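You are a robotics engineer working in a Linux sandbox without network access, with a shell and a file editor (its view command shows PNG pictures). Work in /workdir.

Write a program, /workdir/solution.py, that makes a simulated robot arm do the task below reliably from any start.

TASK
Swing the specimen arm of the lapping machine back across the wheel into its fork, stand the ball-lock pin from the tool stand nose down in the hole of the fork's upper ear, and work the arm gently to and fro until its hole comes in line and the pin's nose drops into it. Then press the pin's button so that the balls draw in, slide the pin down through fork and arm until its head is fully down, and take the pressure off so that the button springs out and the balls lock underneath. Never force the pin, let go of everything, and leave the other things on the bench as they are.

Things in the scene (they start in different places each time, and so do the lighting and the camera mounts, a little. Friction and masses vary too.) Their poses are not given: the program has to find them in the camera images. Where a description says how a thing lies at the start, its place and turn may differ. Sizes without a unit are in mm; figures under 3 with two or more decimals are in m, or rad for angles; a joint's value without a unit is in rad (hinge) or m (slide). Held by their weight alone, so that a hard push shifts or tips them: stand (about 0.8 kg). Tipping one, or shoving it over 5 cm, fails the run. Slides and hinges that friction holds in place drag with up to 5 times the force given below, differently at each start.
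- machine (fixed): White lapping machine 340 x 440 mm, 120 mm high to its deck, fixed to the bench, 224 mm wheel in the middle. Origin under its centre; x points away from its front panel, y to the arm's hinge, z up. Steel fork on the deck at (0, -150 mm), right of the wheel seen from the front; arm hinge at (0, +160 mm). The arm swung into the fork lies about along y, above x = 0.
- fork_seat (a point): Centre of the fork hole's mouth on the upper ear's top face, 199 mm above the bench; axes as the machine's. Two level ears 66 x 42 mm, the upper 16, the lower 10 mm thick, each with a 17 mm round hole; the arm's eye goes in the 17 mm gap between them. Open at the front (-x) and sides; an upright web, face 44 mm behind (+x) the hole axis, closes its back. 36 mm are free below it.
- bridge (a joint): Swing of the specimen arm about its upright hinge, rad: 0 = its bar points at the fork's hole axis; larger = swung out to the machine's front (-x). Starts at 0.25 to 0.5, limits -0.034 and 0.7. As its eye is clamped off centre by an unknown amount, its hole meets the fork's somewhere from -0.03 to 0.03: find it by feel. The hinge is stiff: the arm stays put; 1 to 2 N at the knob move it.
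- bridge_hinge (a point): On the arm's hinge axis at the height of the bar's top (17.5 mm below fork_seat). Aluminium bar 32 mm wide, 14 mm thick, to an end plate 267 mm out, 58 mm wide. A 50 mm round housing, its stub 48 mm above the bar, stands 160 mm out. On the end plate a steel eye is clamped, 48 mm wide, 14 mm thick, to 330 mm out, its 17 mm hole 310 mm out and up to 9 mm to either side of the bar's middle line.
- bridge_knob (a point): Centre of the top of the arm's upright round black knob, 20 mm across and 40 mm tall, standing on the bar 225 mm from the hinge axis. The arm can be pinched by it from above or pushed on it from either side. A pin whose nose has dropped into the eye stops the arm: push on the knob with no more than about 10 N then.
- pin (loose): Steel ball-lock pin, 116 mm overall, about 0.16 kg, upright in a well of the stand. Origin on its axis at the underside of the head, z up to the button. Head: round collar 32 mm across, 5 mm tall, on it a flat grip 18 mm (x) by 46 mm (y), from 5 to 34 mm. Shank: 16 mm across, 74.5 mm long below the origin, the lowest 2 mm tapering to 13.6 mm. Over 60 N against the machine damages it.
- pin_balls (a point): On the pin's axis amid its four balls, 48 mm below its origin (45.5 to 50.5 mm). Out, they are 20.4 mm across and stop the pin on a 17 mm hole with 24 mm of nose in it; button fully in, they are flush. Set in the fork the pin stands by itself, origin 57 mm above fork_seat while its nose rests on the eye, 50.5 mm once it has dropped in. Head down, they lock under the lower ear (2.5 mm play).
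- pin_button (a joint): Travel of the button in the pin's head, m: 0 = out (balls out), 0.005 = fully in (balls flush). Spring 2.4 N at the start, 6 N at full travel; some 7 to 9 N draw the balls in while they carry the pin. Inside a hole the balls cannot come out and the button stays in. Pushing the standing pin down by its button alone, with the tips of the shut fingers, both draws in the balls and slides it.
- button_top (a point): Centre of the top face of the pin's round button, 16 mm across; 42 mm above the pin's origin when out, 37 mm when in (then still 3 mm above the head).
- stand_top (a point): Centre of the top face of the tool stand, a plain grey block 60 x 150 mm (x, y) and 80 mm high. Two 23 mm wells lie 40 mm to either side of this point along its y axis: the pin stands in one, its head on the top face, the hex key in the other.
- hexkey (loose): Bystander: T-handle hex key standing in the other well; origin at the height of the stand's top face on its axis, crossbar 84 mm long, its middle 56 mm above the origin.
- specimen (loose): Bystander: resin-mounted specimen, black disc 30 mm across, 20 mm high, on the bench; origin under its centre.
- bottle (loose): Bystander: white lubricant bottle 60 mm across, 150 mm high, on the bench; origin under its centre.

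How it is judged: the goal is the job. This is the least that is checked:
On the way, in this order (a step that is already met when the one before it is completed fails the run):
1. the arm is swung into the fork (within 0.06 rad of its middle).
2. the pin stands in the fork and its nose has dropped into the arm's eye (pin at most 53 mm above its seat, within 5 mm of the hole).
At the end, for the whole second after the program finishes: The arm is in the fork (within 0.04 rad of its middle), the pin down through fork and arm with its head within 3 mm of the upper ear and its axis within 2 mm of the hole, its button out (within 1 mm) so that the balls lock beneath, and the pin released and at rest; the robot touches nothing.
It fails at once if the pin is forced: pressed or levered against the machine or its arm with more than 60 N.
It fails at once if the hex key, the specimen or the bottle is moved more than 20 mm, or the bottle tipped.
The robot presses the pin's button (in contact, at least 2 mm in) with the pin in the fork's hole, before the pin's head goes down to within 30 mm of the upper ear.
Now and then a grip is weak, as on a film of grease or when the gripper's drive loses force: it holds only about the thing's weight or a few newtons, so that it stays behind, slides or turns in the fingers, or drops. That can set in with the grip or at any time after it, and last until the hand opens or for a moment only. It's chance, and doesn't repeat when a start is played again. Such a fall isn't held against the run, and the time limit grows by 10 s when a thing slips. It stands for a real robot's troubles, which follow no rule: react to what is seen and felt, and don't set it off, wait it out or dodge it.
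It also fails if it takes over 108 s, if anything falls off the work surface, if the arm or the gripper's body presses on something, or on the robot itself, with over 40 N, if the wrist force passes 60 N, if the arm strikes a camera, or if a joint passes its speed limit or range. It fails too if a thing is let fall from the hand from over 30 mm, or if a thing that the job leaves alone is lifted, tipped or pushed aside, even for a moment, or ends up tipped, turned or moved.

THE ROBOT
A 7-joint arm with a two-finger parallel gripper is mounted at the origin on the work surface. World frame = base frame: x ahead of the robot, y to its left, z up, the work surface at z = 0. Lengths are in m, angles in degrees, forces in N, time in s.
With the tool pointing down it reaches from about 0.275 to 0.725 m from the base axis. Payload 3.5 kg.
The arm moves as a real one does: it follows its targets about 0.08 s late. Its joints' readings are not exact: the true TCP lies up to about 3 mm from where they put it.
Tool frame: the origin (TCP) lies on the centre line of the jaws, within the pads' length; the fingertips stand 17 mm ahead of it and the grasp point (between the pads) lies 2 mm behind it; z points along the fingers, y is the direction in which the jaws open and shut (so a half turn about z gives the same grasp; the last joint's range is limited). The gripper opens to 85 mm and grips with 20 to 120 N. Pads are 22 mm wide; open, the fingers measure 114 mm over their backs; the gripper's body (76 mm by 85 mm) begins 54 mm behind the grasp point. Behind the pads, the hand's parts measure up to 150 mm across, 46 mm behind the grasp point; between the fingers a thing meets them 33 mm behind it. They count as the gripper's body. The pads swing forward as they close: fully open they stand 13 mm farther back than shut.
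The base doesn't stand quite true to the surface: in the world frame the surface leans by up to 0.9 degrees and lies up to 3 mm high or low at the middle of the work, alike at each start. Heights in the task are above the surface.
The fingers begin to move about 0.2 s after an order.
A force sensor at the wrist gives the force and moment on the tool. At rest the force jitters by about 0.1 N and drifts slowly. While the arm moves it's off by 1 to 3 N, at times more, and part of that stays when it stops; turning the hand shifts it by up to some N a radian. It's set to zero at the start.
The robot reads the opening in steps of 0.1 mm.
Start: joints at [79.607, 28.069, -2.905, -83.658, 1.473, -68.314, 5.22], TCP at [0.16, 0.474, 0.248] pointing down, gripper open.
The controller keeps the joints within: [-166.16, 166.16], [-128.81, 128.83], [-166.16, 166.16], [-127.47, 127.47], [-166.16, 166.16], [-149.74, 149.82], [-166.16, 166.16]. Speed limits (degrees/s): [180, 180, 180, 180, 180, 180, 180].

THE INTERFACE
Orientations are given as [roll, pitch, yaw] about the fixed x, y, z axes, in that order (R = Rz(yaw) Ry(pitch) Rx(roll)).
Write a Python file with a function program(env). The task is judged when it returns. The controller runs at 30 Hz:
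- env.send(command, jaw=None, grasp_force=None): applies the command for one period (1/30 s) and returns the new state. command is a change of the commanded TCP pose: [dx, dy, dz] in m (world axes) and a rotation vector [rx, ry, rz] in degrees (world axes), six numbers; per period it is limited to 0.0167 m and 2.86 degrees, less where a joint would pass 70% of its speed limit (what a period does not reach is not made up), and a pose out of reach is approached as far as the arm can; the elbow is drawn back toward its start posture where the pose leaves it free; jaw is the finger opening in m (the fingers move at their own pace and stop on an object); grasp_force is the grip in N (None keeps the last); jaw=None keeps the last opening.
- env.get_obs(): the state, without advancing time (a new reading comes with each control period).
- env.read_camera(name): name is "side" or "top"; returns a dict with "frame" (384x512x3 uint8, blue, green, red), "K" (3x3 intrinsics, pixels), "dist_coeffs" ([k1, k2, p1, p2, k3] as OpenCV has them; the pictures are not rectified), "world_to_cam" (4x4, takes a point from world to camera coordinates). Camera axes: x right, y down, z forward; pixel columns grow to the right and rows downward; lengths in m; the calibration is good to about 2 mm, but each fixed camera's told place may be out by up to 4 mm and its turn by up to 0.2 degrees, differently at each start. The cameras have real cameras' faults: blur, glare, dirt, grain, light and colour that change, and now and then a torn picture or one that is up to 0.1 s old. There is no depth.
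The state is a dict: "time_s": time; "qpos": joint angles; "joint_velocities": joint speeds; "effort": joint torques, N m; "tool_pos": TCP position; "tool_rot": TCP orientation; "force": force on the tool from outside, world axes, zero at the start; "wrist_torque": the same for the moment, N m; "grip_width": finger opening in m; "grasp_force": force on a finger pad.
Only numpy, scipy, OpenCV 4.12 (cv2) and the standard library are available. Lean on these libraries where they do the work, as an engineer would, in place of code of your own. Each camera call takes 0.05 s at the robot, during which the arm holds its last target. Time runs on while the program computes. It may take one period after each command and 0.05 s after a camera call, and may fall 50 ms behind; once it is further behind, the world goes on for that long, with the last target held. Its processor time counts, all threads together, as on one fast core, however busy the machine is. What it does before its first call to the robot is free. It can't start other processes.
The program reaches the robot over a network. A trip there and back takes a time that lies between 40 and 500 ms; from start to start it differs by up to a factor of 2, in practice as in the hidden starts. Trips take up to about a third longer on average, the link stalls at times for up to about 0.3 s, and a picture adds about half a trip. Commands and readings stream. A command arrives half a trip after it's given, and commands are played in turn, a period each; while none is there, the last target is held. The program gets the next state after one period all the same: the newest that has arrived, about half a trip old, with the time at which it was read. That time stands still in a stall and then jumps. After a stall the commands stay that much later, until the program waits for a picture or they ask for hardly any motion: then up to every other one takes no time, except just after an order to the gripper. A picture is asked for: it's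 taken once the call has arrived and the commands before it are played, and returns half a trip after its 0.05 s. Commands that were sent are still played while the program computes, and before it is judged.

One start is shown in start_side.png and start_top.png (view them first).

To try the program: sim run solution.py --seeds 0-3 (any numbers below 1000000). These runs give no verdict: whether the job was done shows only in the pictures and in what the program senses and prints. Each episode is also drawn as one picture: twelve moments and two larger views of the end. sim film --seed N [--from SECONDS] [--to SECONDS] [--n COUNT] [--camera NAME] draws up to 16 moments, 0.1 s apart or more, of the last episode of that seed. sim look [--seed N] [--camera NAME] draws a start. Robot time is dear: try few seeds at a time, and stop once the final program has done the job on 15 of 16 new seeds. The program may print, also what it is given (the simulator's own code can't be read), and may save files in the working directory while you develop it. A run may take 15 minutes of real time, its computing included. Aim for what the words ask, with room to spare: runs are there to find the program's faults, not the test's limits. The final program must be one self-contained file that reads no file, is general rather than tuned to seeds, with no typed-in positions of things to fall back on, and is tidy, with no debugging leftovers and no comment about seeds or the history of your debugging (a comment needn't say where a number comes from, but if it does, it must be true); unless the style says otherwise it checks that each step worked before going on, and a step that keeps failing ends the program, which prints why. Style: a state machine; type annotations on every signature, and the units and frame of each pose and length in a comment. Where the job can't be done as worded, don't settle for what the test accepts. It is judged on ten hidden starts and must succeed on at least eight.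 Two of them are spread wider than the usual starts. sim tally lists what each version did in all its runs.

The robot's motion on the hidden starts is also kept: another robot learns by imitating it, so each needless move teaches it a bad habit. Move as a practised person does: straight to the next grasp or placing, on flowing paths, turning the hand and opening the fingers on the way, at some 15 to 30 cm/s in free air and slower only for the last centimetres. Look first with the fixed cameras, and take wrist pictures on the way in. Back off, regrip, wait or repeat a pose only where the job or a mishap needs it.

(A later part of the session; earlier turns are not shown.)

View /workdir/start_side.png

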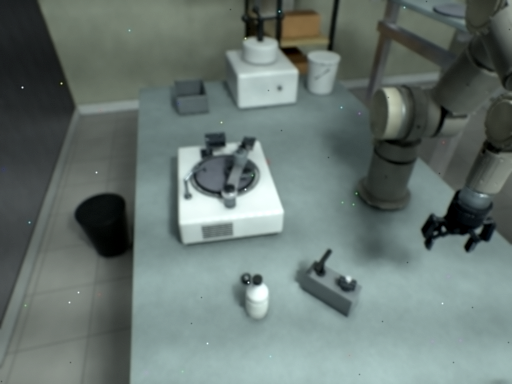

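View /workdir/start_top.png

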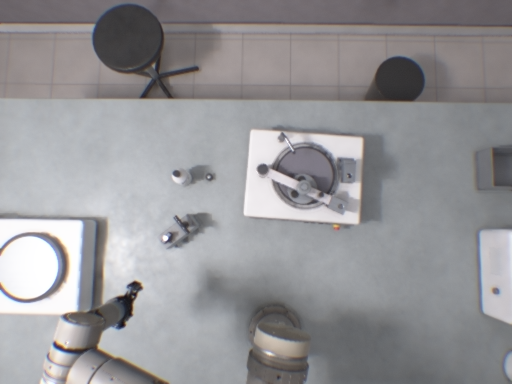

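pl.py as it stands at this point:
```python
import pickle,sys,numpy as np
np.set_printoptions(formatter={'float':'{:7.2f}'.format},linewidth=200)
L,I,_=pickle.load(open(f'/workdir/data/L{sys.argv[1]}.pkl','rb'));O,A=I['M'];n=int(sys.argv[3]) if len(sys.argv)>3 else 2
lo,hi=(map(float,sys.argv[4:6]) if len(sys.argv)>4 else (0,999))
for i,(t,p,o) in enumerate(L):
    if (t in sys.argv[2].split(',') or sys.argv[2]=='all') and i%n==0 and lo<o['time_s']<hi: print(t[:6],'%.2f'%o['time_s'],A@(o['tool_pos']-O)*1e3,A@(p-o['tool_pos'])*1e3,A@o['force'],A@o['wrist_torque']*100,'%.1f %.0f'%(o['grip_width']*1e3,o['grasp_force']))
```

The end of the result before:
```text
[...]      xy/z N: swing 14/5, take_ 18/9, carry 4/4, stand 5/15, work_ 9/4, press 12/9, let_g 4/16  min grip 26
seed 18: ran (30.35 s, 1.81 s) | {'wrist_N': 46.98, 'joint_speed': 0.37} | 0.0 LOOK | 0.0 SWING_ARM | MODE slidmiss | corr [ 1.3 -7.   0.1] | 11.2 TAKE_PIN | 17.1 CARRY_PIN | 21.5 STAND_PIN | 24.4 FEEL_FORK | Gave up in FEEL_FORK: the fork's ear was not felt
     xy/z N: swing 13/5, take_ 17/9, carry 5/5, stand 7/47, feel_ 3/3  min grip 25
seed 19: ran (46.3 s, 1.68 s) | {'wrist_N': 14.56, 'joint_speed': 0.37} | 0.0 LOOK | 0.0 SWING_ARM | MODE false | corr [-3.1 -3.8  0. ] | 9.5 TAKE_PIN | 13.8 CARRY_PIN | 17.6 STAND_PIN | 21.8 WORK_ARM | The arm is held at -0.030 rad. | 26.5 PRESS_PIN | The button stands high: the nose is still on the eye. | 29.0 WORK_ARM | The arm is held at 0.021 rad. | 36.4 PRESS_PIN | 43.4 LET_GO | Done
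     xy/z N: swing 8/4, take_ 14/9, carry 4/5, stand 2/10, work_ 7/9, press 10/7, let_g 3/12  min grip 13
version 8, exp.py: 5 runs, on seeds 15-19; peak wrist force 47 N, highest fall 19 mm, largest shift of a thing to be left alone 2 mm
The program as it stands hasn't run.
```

```bash
cd /workdir; python3 pl.py 18 all 3 21.2 28; echo; python3 pl.py 15 carry_pin 2 17.5 20;echo;  python3 pl.py 16 all 4 27.5 32.5; echo; python3 pl.py 19 carry_pin 6 | awk '{print $1,$2,$(NF-1),$NF}' | tr '\n' ';'
```

```text
carry_ 21.27 [ -11.89 -117.56  347.98] [  14.89  -29.44  -18.22] [  -0.87    0.01   -0.18] [  -3.10   22.18   -5.38] 17.1 25
carry_ 21.35 [  -5.63 -132.35  344.72] [   8.63  -14.65  -25.52] [   0.29   -2.40    0.30] [  -1.76   19.74   -3.09] 17.1 25
carry_ 21.46 [  -0.15 -145.00  340.51] [   3.15   -2.00  -27.75] [   1.01   -2.81   -1.38] [  -2.15   22.64   -5.30] 17.1 25
stand_ 21.57 [   1.87 -148.55  336.19] [   1.13    1.55  -26.94] [   1.39   -1.56   -1.29] [  -0.16   25.65   -5.04] 17.1 25
stand_ 21.66 [   3.57 -146.91  330.14] [  -0.57   -0.09  -24.40] [   1.27   -0.51    0.83] [  10.74   17.37   -3.35] 17.1 25
stand_ 21.71 [   3.13 -146.70  323.92] [  -0.13   -0.30  -20.25] [   0.95   -0.32   -1.06] [   7.07   24.90   -2.77] 17.1 25
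stand_ 21.83 [   2.84 -147.34  315.76] [   0.16    0.34  -13.29] [  -1.70   -0.17   11.91] [  -3.17   41.61   -4.79] 17.1 26
stand_ 21.96 [   4.31 -148.36  315.36] [  -1.31    1.34  -12.90] [  -2.47    0.66   28.68] [ -23.46  -12.18   -5.97] 17.1 28
stand_ 22.07 [   5.82 -149.25  314.84] [  -2.82    2.24  -12.37] [  -1.88   -0.10   42.40] [ -38.77  -87.61   -7.14] 17.1 30
stand_ 22.16 [   6.47 -149.77  314.57] [  -3.47    2.76  -12.11] [  -1.11   -0.80   45.11] [ -45.04 -109.76   -5.57] 17.1 31
stand_ 22.27 [   6.92 -150.06  314.31] [  -3.92    3.04  -11.85] [  -0.87   -1.49   46.93] [ -64.47 -132.75   -8.50] 17.1 31
stand_ 22.34 [   6.91 -150.17  314.32] [  -3.48    2.82   -9.93] [  -0.92   -0.86   46.31] [ -53.33 -131.81   -7.48] 17.1 31
stand_ 22.44 [   6.94 -150.14  314.32] [  -2.03    1.63   -3.21] [  -0.93   -0.89   46.25] [ -57.38 -128.83   -7.29] 17.1 31
stand_ 22.56 [   6.95 -150.15  314.32] [  -1.00    0.83    1.48] [  -0.86   -0.91   46.19] [ -56.06 -129.98   -7.13] 17.1 31
stand_ 22.64 [   6.95 -150.15  314.32] [  -0.40    0.36    4.19] [  -0.78   -0.88   46.23] [ -55.88 -129.47   -8.23] 17.1 31
stand_ 22.72 [   7.06 -150.12  314.35] [  -0.17    0.05    5.73] [  -0.52   -0.93   43.89] [ -55.47 -119.91   -7.15] 17.1 31
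stand_ 22.86 [   5.06 -148.50  315.04] [   1.88   -1.60    5.28] [   0.94   -0.29    4.09] [  -1.35   -7.76   -3.84] 17.1 26
stand_ 22.93 [   5.25 -147.41  315.82] [   1.69   -2.70    4.49] [   1.09    0.97   -1.99] [  10.55   23.75   -2.86] 17.1 25
stand_ 23.06 [   6.32 -148.83  318.99] [   0.62   -1.27    1.33] [   1.82    0.91   -1.87] [   3.22   24.67   -5.22] 17.1 25
stand_ 23.15 [   6.66 -149.59  320.27] [   0.28   -0.52    0.05] [   0.86    0.23   -1.84] [   3.48   24.04   -3.50] 17.1 25
stand_ 23.26 [   7.07 -149.84  319.95] [  -0.13    0.07    0.36] [   0.97   -0.06   -2.30] [   4.72   21.80   -3.24] 17.1 25
stand_ 23.36 [   7.43 -150.09  319.69] [  -0.49    0.82    0.62] [   0.72    0.26   -1.73] [   4.92   22.43   -2.22] 17.1 25
stand_ 23.47 [   6.96 -150.05  319.16] [  -0.01    1.28    1.15] [   0.70   -0.27   -1.63] [   7.81   25.68   -3.17] 17.1 25
stand_ 23.57 [   6.73 -150.04  319.69] [   0.22    1.77    0.62] [   0.96    0.29   -1.37] [   5.32   23.71   -3.21] 17.1 25
stand_ 23.67 [   6.55 -149.82  320.08] [   0.40    2.05    0.24] [   0.54    0.29   -1.32] [   5.62   26.73   -2.57] 17.1 25
stand_ 23.74 [   6.74 -149.31  320.21] [   0.20    2.04    0.11] [   1.09   -0.06   -1.34] [   4.98   22.98   -3.50] 17.1 25
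stand_ 23.82 [   6.78 -148.86  320.23] [   0.17    2.09    0.09] [   1.10   -0.37   -1.41] [   8.19   24.37   -3.94] 17.1 25
stand_ 23.96 [   6.83 -148.21  320.28] [   0.11    1.94    0.03] [   1.19   -0.15   -2.07] [   6.46   24.48   -3.46] 17.1 25
stand_ 24.07 [   6.86 -147.67  320.30] [   0.08    1.90    0.01] [   1.18   -0.42   -1.43] [   6.31   22.92   -3.07] 17.1 25
stand_ 24.17 [   6.88 -147.18  320.31] [   0.07    1.91    0.01] [   1.46   -0.16   -1.36] [   5.61   24.89   -2.49] 17.1 25
stand_ 24.26 [   6.89 -146.73  320.31] [   0.06    1.96    0.00] [   1.08   -0.10   -1.84] [   5.95   23.95   -2.88] 17.1 25
stand_ 24.38 [   6.89 -146.15  320.32] [   0.05    1.88   -0.00] [   1.06    0.01   -1.62] [   6.12   24.06   -2.75] 17.1 25
feel_f 24.47 [   6.90 -145.69  320.32] [  -0.39    1.48    0.66] [   0.96   -0.09   -1.47] [   6.76   24.45   -2.48] 17.1 25
feel_f 24.54 [   6.90 -145.31  320.32] [  -2.46    2.72    3.81] [   0.74    0.02   -1.59] [   7.18   24.33   -2.90] 17.1 25
feel_f 24.68 [   6.90 -144.65  320.32] [  -3.67    9.82    5.64] [   1.11   -0.17   -1.49] [   5.07   23.43   -1.99] 17.1 25
feel_f 24.74 [   6.90 -144.32  320.32] [  -3.90   23.60    5.82] [   1.29   -0.41   -1.30] [   4.96   24.67   -2.15] 17.1 25
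feel_f 24.87 [   6.50 -143.77  320.68] [  -3.50   35.10    2.41] [   1.87    0.85   -2.24] [   9.00   23.89   -2.87] 17.1 25
feel_f 24.97 [   4.58 -143.43  324.26] [  -1.58   38.41   -6.81] [   1.49   -0.99   -0.86] [  -4.51   26.82   -4.96] 17.1 25
feel_f 25.04 [   2.87 -138.67  326.29] [   0.13   33.30  -14.37] [   1.80   -1.56   -1.12] [  -8.45   30.35   -7.69] 17.1 25
feel_f 25.16 [   2.91 -121.58  326.74] [   0.09   15.19  -17.84] [   3.28   -0.97   -0.25] [   4.96   23.95   -3.82] 17.1 25
feel_f 25.27 [   3.65 -104.74  323.12] [  -0.65   -2.96  -15.50] [   0.89    1.35   -0.72] [  26.56   22.69    0.70] 17.1 25
feel_f 25.38 [   3.17 -102.83  316.48] [  -0.17   -5.90   -9.15] [   0.33    1.55   -2.46] [  12.50   24.76   -1.64] 17.1 25
feel_f 25.42 [   2.73 -104.13  314.13] [   0.27   -5.07   -6.82] [   0.15    0.14   -2.76] [   2.91   26.41   -3.68] 17.1 25
feel_f 25.56 [   2.98 -105.84  310.11] [   0.02   -3.96   -2.79] [   1.05    0.60   -1.68] [  10.28   23.69   -1.22] 17.1 25
feel_f 25.67 [   2.64 -108.52  308.32] [   0.36   -1.88   -1.01] [   1.51    0.82   -0.98] [   6.90   26.37   -3.22] 17.1 25
feel_f 25.75 [   2.57 -109.74  307.92] [   0.43   -1.26   -0.60] [   1.31    0.48   -0.84] [   5.41   25.69   -4.95] 17.1 25
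feel_f 25.88 [   3.05 -109.12  307.59] [  -0.05   -2.48   -0.27] [   1.31   -0.02   -1.29] [   9.34   23.34   -4.18] 17.1 25
feel_f 25.91 [   3.06 -109.21  307.47] [  -0.06   -2.79   -0.16] [   1.24   -0.04   -1.36] [   8.26   23.67   -3.66] 17.1 25
feel_f 26.03 [   3.00 -110.19  307.17] [  -0.00   -2.01    0.15] [   0.90    0.09   -1.26] [   5.99   23.37   -4.70] 17.1 25
feel_f 26.17 [   3.14 -111.02  307.07] [  -0.14   -1.78    0.25] [   0.59    0.27   -1.30] [   6.49   23.15   -3.72] 17.1 25
feel_f 26.27 [   3.25 -111.63  307.01] [  -0.25   -1.77    0.30] [   0.55    0.18   -1.27] [   7.36   25.18   -2.22] 17.1 25
feel_f 26.35 [   3.28 -112.10  306.92] [  -0.28   -1.90    0.40] [   1.18    0.01   -1.15] [   5.13   22.65   -3.87] 17.1 25
feel_f 26.46 [   3.19 -112.04  306.47] [  -0.19   -2.56    0.85] [   1.20    0.32   -1.82] [   8.11   25.38   -3.12] 17.1 25
feel_f 26.56 [   3.11 -112.66  306.41] [  -0.11   -2.54    0.90] [   0.38   -0.44   -1.93] [   6.20   24.16   -2.40] 17.1 25
feel_f 26.66 [   2.93 -113.41  306.26] [   0.07   -2.39    1.05] [   0.21   -0.25   -1.77] [   5.32   25.48   -1.68] 17.1 25
feel_f 26.74 [   2.88 -113.87  306.31] [   0.12   -2.53    1.00] [   0.49    0.03   -1.45] [   8.29   25.15   -1.45] 17.1 25
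feel_f 26.87 [   2.87 -114.64  306.91] [   0.13   -2.36    0.41] [   0.69    0.86   -1.21] [   6.28   24.70   -2.32] 17.1 25
feel_f 26.98 [   2.81 -115.27  306.99] [   0.19   -2.33    0.33] [   0.89    0.84   -1.67] [   6.63   25.61   -3.96] 17.1 25
feel_f 27.07 [   2.76 -115.80  306.96] [   0.24   -2.40    0.35] [   0.68    0.26   -1.46] [   6.43   24.63   -3.88] 17.1 25
feel_f 27.15 [   2.72 -116.29  306.93] [   0.28   -2.51    0.38] [   1.02    0.35   -1.81] [   5.23   23.58   -2.66] 17.1 25
feel_f 27.27 [   2.64 -116.99  306.87] [   0.36   -2.41    0.44] [   0.75    0.35   -2.08] [   5.31   24.89   -3.79] 17.1 25
feel_f 27.38 [   2.57 -117.62  306.80] [   0.43   -2.38    0.52] [   1.18    0.40   -1.70] [   6.63   24.74   -2.62] 17.1 25
feel_f 27.47 [   2.52 -118.16  306.74] [   0.48   -2.44    0.58] [   0.82    0.43   -1.85] [   5.73   25.62   -3.70] 17.1 25
feel_f 27.56 [   2.74 -118.75  307.03] [   0.26   -2.45    0.29] [   1.54    0.30   -2.18] [   6.37   22.02   -4.98] 17.1 25
feel_f 27.68 [   2.88 -119.49  307.21] [   0.12   -2.31    0.11] [   1.33    0.46   -2.17] [   5.83   24.56   -3.63] 17.1 25
feel_f 27.75 [   2.88 -119.92  307.24] [   0.12   -2.48    0.08] [   1.28    0.10   -1.12] [   6.93   24.73   -2.74] 17.1 25
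feel_f 27.87 [   2.93 -120.64  307.33] [   0.07   -2.36   -0.02] [   1.15    0.61   -1.09] [   8.04   24.76   -3.66] 17.1 25
feel_f 27.97 [   2.95 -121.25  307.41] [   0.05   -2.35   -0.09] [   1.29    0.68   -1.74] [   6.56   24.84   -2.46] 17.1 25

carry_ 17.55 [-192.24  490.64  104.61] [   0.40    0.33   22.89] [  -0.30   -0.35   -1.88] [   2.38   -1.15    1.54] 17.6 25
carry_ 17.62 [-192.52  490.30  105.40] [   0.67    0.67   32.76] [   0.52    0.74   -1.85] [  24.35  -29.55    0.65] 17.6 25
carry_ 17.68 [-192.53  490.13  107.09] [   0.69    0.84   44.41] [  -0.84    0.55    0.30] [   0.77   -2.06    0.84] 19.4 0
carry_ 17.75 [-192.24  490.46  109.92] [   0.40    0.51   57.58] [   0.06   -0.25    0.15] [  -1.08    1.88   -0.62] 19.5 0
carry_ 17.79 [-192.02  490.77  111.53] [   0.17    0.20   72.22] [  -0.35    0.40    0.52] [   2.17   -3.31   -0.23] 19.5 0
carry_ 17.85 [-192.21  490.58  113.65] [   0.36    0.39   83.55] [  -1.14   -0.07   -0.67] [   1.56   -1.70    1.24] 19.5 0
carry_ 17.92 [-192.70  490.00  118.34] [   1.12    0.10   90.18] [  -0.77   -0.54   -0.46] [   1.21   -2.12    0.56] 19.5 0
carry_ 18.02 [-192.21  489.91  132.07] [   1.63   -3.07   89.43] [  -0.79    0.10    1.35] [   2.25   -1.19    0.02] 19.5 0
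carry_ 18.07 [-191.70  489.75  141.36] [   2.80   -8.35   95.18] [  -0.96    0.87    0.29] [   1.01   -2.58    0.28] 19.5 0
carry_ 18.16 [-191.64  489.53  161.66] [   5.00  -15.47   91.58] [  -0.73   -1.33   -1.83] [  -1.20   -0.59    0.28] 19.5 0
carry_ 18.22 [-191.96  490.19  176.54] [   7.84  -24.33   93.28] [   0.64   -0.67   -0.26] [   0.21    3.01    1.19] 14.8 0
carry_ 18.28 [-191.55  491.12  192.82] [   9.85  -33.14   91.98] [  -1.00    1.29   -0.09] [   1.29   -0.49   -0.38] 5.0 0
carry_ 18.34 [-191.31  491.31  204.25] [  11.16  -38.33   90.10] [  -0.37   -0.08    0.53] [   4.51   -1.60   -0.01] 0.1 0
carry_ 18.41 [-191.59  489.46  215.12] [  12.10  -38.64   83.32] [   0.19   -0.83   -1.73] [   7.29    1.64    1.63] 0.0 0
carry_ 18.48 [-191.11  484.91  227.51] [  11.62  -34.09   70.93] [  -1.03    1.09   -1.25] [   4.61    2.54    1.38] 0.0 0
carry_ 18.55 [-188.93  477.54  245.10] [   9.44  -26.72   53.34] [  -1.31   -0.40   -1.86] [   2.19    1.12   -2.07] 0.0 0
carry_ 18.59 [-187.32  472.93  255.96] [   7.83  -22.11   42.48] [  -2.60    0.94   -1.89] [   0.78   -1.71    0.01] 0.0 0
carry_ 18.62 [-186.02  469.13  264.72] [   6.53  -18.31   33.72] [  -1.00    1.47    0.37] [   1.07   -0.63    1.09] 0.0 0
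carry_ 18.74 [-181.18  456.67  291.97] [   1.69   -5.85    6.47] [   0.21   -0.49    2.93] [  -7.21   -3.45    0.88] 0.0 0
carry_ 18.82 [-179.03  452.36  301.09] [  -0.46   -1.54   -2.65] [   0.41   -0.59    2.37] [  -7.60   -1.77   -0.65] 0.0 0
carry_ 18.87 [-178.86  451.63  302.14] [  -0.63   -0.81   -3.70] [  -0.40   -0.47    2.13] [  -3.45   -3.00    1.29] 0.0 0
carry_ 18.95 [-180.04  451.88  299.94] [   0.55   -1.06   -1.50] [  -1.33    0.28    0.13] [   3.49    2.13    1.62] 0.0 0
carry_ 19.01 [-179.78  451.68  299.53] [   0.29   -0.85   -1.09] [  -0.63   -0.48    0.68] [   1.02   -1.51    1.82] 0.0 0
carry_ 19.02 [-179.74  451.51  299.32] [   0.25   -0.69   -0.88] [  -0.67   -0.15    0.28] [   0.43   -2.48    0.78] 1.4 0
carry_ 19.15 [-179.68  450.94  298.41] [   0.19   -0.12    0.03] [  -0.54   -0.06    0.58] [   0.76    0.41    0.18] 19.5 0

carry_ 27.61 [-189.68  165.28  366.79] [  37.69  -60.79   -2.75] [   0.22    1.23   -0.81] [ -15.88   20.10   -2.47] 17.6 25
carry_ 27.74 [-172.91  137.53  367.28] [  39.89  -64.80   -3.83] [  -0.92    0.03    0.19] [ -11.80   21.28   -1.93] 17.6 25
carry_ 27.88 [-154.54  108.61  367.35] [  40.65  -67.92   -5.05] [   0.32    1.45   -1.01] [  -5.96   23.36   -1.20] 17.6 25
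carry_ 28.01 [-135.53   77.19  366.65] [  40.76  -68.52   -6.04] [  -3.28    2.27   -0.80] [  -5.69   25.53   -2.71] 17.6 25
carry_ 28.12 [-118.58   49.30  365.43] [  42.92  -72.63   -7.00] [   0.03   -0.10   -4.72] [  -1.63   24.86   -3.43] 17.6 25
carry_ 28.25 [-100.59   17.97  364.12] [  44.03  -73.27   -8.29] [  -1.28    2.26    0.30] [   0.04   26.51   -3.83] 17.6 25
carry_ 28.40 [ -78.94  -17.65  361.49] [  41.45  -69.59   -8.86] [  -1.14    1.61   -2.49] [   4.80   26.47   -2.39] 17.6 25
carry_ 28.54 [ -58.53  -51.51  358.58] [  39.11  -65.97  -10.04] [  -1.08    1.37   -0.55] [   6.21   24.61   -2.58] 17.6 25
carry_ 28.68 [ -39.40  -83.56  355.46] [  32.68  -55.19  -11.45] [  -2.06    0.44   -1.76] [   5.49   25.19   -3.67] 17.6 25
carry_ 28.80 [ -22.12 -113.00  351.43] [  21.79  -36.45  -12.72] [  -0.79    0.64   -1.59] [  -2.02   20.44   -4.46] 17.6 25
carry_ 28.94 [  -7.80 -137.28  345.65] [   7.80  -12.72  -14.15] [   0.74   -0.85   -1.88] [  -3.52   20.80   -3.36] 17.6 25
carry_ 29.07 [  -1.10 -148.66  340.27] [   1.10   -1.34  -22.31] [  -0.85   -0.37   -1.54] [  -5.48   10.00   -4.67] 17.6 25
carry_ 29.20 [   0.71 -149.01  333.93] [  -0.71   -0.99  -22.28] [  -0.73    1.84    1.59] [   7.93   19.21   -0.48] 17.6 25
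stand_ 29.33 [  -0.57 -149.31  318.94] [   0.57   -0.69  -12.47] [  -0.02    0.58   -2.53] [   3.61   26.96   -1.81] 17.6 25
stand_ 29.47 [  -0.84 -148.81  310.81] [   0.84   -1.19   -7.40] [  -1.66   -0.13   -1.71] [   1.78   27.76   -3.22] 17.6 25
stand_ 29.60 [   0.62 -148.54  308.09] [  -0.62   -1.46   -6.16] [  -1.21    0.04   -0.64] [   4.54   23.22   -1.84] 17.6 25
stand_ 29.71 [  -0.13 -149.23  304.10] [   0.13   -0.77   -2.88] [  -0.47    0.11   -1.72] [   3.28   26.32   -2.13] 17.6 25
stand_ 29.88 [   0.04 -149.79  302.13] [  -0.04   -0.21   -0.97] [  -0.96    0.50   -1.17] [   4.91   27.50   -3.45] 17.6 25
stand_ 29.98 [   0.04 -149.95  301.57] [  -0.04   -0.05   -0.82] [  -0.51    0.24   -1.16] [   3.60   25.12   -2.50] 17.6 25
stand_ 30.14 [  -0.01 -150.00  301.23] [   0.01   -0.00   -0.88] [  -1.07    0.14   -1.45] [   5.00   25.85   -2.82] 17.6 25
stand_ 30.27 [   0.03 -150.02  300.91] [  -0.03    0.02   -0.95] [  -0.87   -0.26   -1.54] [   1.58   25.20   -1.48] 17.6 25
stand_ 30.40 [  -0.04 -150.00  300.40] [   0.04   -0.00   -0.85] [  -1.08   -0.03   -1.36] [   3.26   26.32   -1.47] 17.6 25
stand_ 30.54 [  -0.03 -150.00  299.99] [   0.03   -0.00   -0.84] [  -1.22    0.22   -1.26] [   3.72   25.15   -2.60] 17.6 25
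stand_ 30.67 [  -0.03 -149.99  299.61] [   0.03   -0.01   -0.85] [  -0.77   -0.16   -1.32] [   3.73   25.91   -1.70] 17.6 25
stand_ 30.80 [  -0.03 -150.00  299.20] [   0.03   -0.00   -0.85] [  -0.82    0.11   -1.35] [   3.07   24.67   -2.27] 17.6 25
stand_ 30.93 [   0.07 -150.05  299.15] [  -0.07    0.05   -1.20] [  -1.44    0.13    1.19] [   9.67   30.84   -1.09] 17.6 25
feel_f 31.07 [   0.17 -150.12  299.09] [  -0.17    0.13   -0.63] [  -1.30    0.60    4.16] [  16.22   34.49   -0.64] 17.6 26
feel_f 31.20 [   0.27 -150.18  299.03] [  -0.27    3.39    7.46] [  -2.12    1.00    7.40] [  24.67   41.28   -0.67] 17.6 26
feel_f 31.34 [   0.40 -150.17  299.11] [  -0.40   15.73   12.27] [  -1.04    0.26    3.24] [   5.83   29.04   -0.87] 17.6 26
feel_f 31.48 [  -1.58 -147.83  303.06] [   1.58   32.82    6.90] [  -1.72    0.15   -3.28] [   4.12   32.04   -3.58] 17.6 25
feel_f 31.61 [   0.39 -137.87  312.07] [  -0.39   29.84   -9.16] [  -1.80   -0.34   -0.01] [  -7.76   31.36   -6.05] 17.6 25
feel_f 31.73 [   0.79 -115.69  311.95] [  -0.79    7.06  -15.86] [  -0.63    1.60   -2.04] [  15.23   24.59   -0.49] 17.6 25
feel_f 31.88 [   0.34 -103.94  302.99] [  -0.34   -6.31   -9.75] [  -0.24    1.65   -2.15] [  16.48   25.47   -0.22] 17.6 25
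feel_f 32.01 [  -0.26 -107.69  297.13] [   0.26   -4.02   -4.47] [   0.02   -0.29   -0.52] [   3.26   25.82   -1.92] 17.6 25
feel_f 32.13 [  -0.33 -110.63  294.68] [   0.33   -1.77   -2.03] [  -0.77    0.64   -1.52] [   1.11   27.80   -2.64] 17.6 25
feel_f 32.27 [  -0.14 -112.59  293.48] [   0.14   -0.61   -0.83] [  -0.38    0.11   -1.28] [   4.34   24.51   -2.17] 17.6 25
feel_f 32.41 [  -0.02 -112.61  292.63] [   0.02   -1.39    0.02] [  -0.88    0.36   -1.13] [   4.73   26.35   -2.02] 17.6 25

carry_ 13.88 17.6 26;carry_ 14.07 17.7 15;carry_ 14.26 17.7 14;carry_ 14.47 17.4 32;carry_ 14.62 17.4 32;carry_ 14.79 17.4 32;carry_ 15.07 17.4 32;carry_ 15.26 17.4 32;carry_ 15.30 17.4 32;carry_ 15.62 17.4 32;carry_ 15.80 17.4 32;carry_ 16.06 17.4 32;carry_ 16.24 17.4 32;carry_ 16.46 17.4 32;carry_ 16.64 17.4 32;carry_ 16.86 17.4 32;carry_ 17.07 17.4 32;carry_ 17.25 17.4 32;carry_ 17.46 17.4 32;
```

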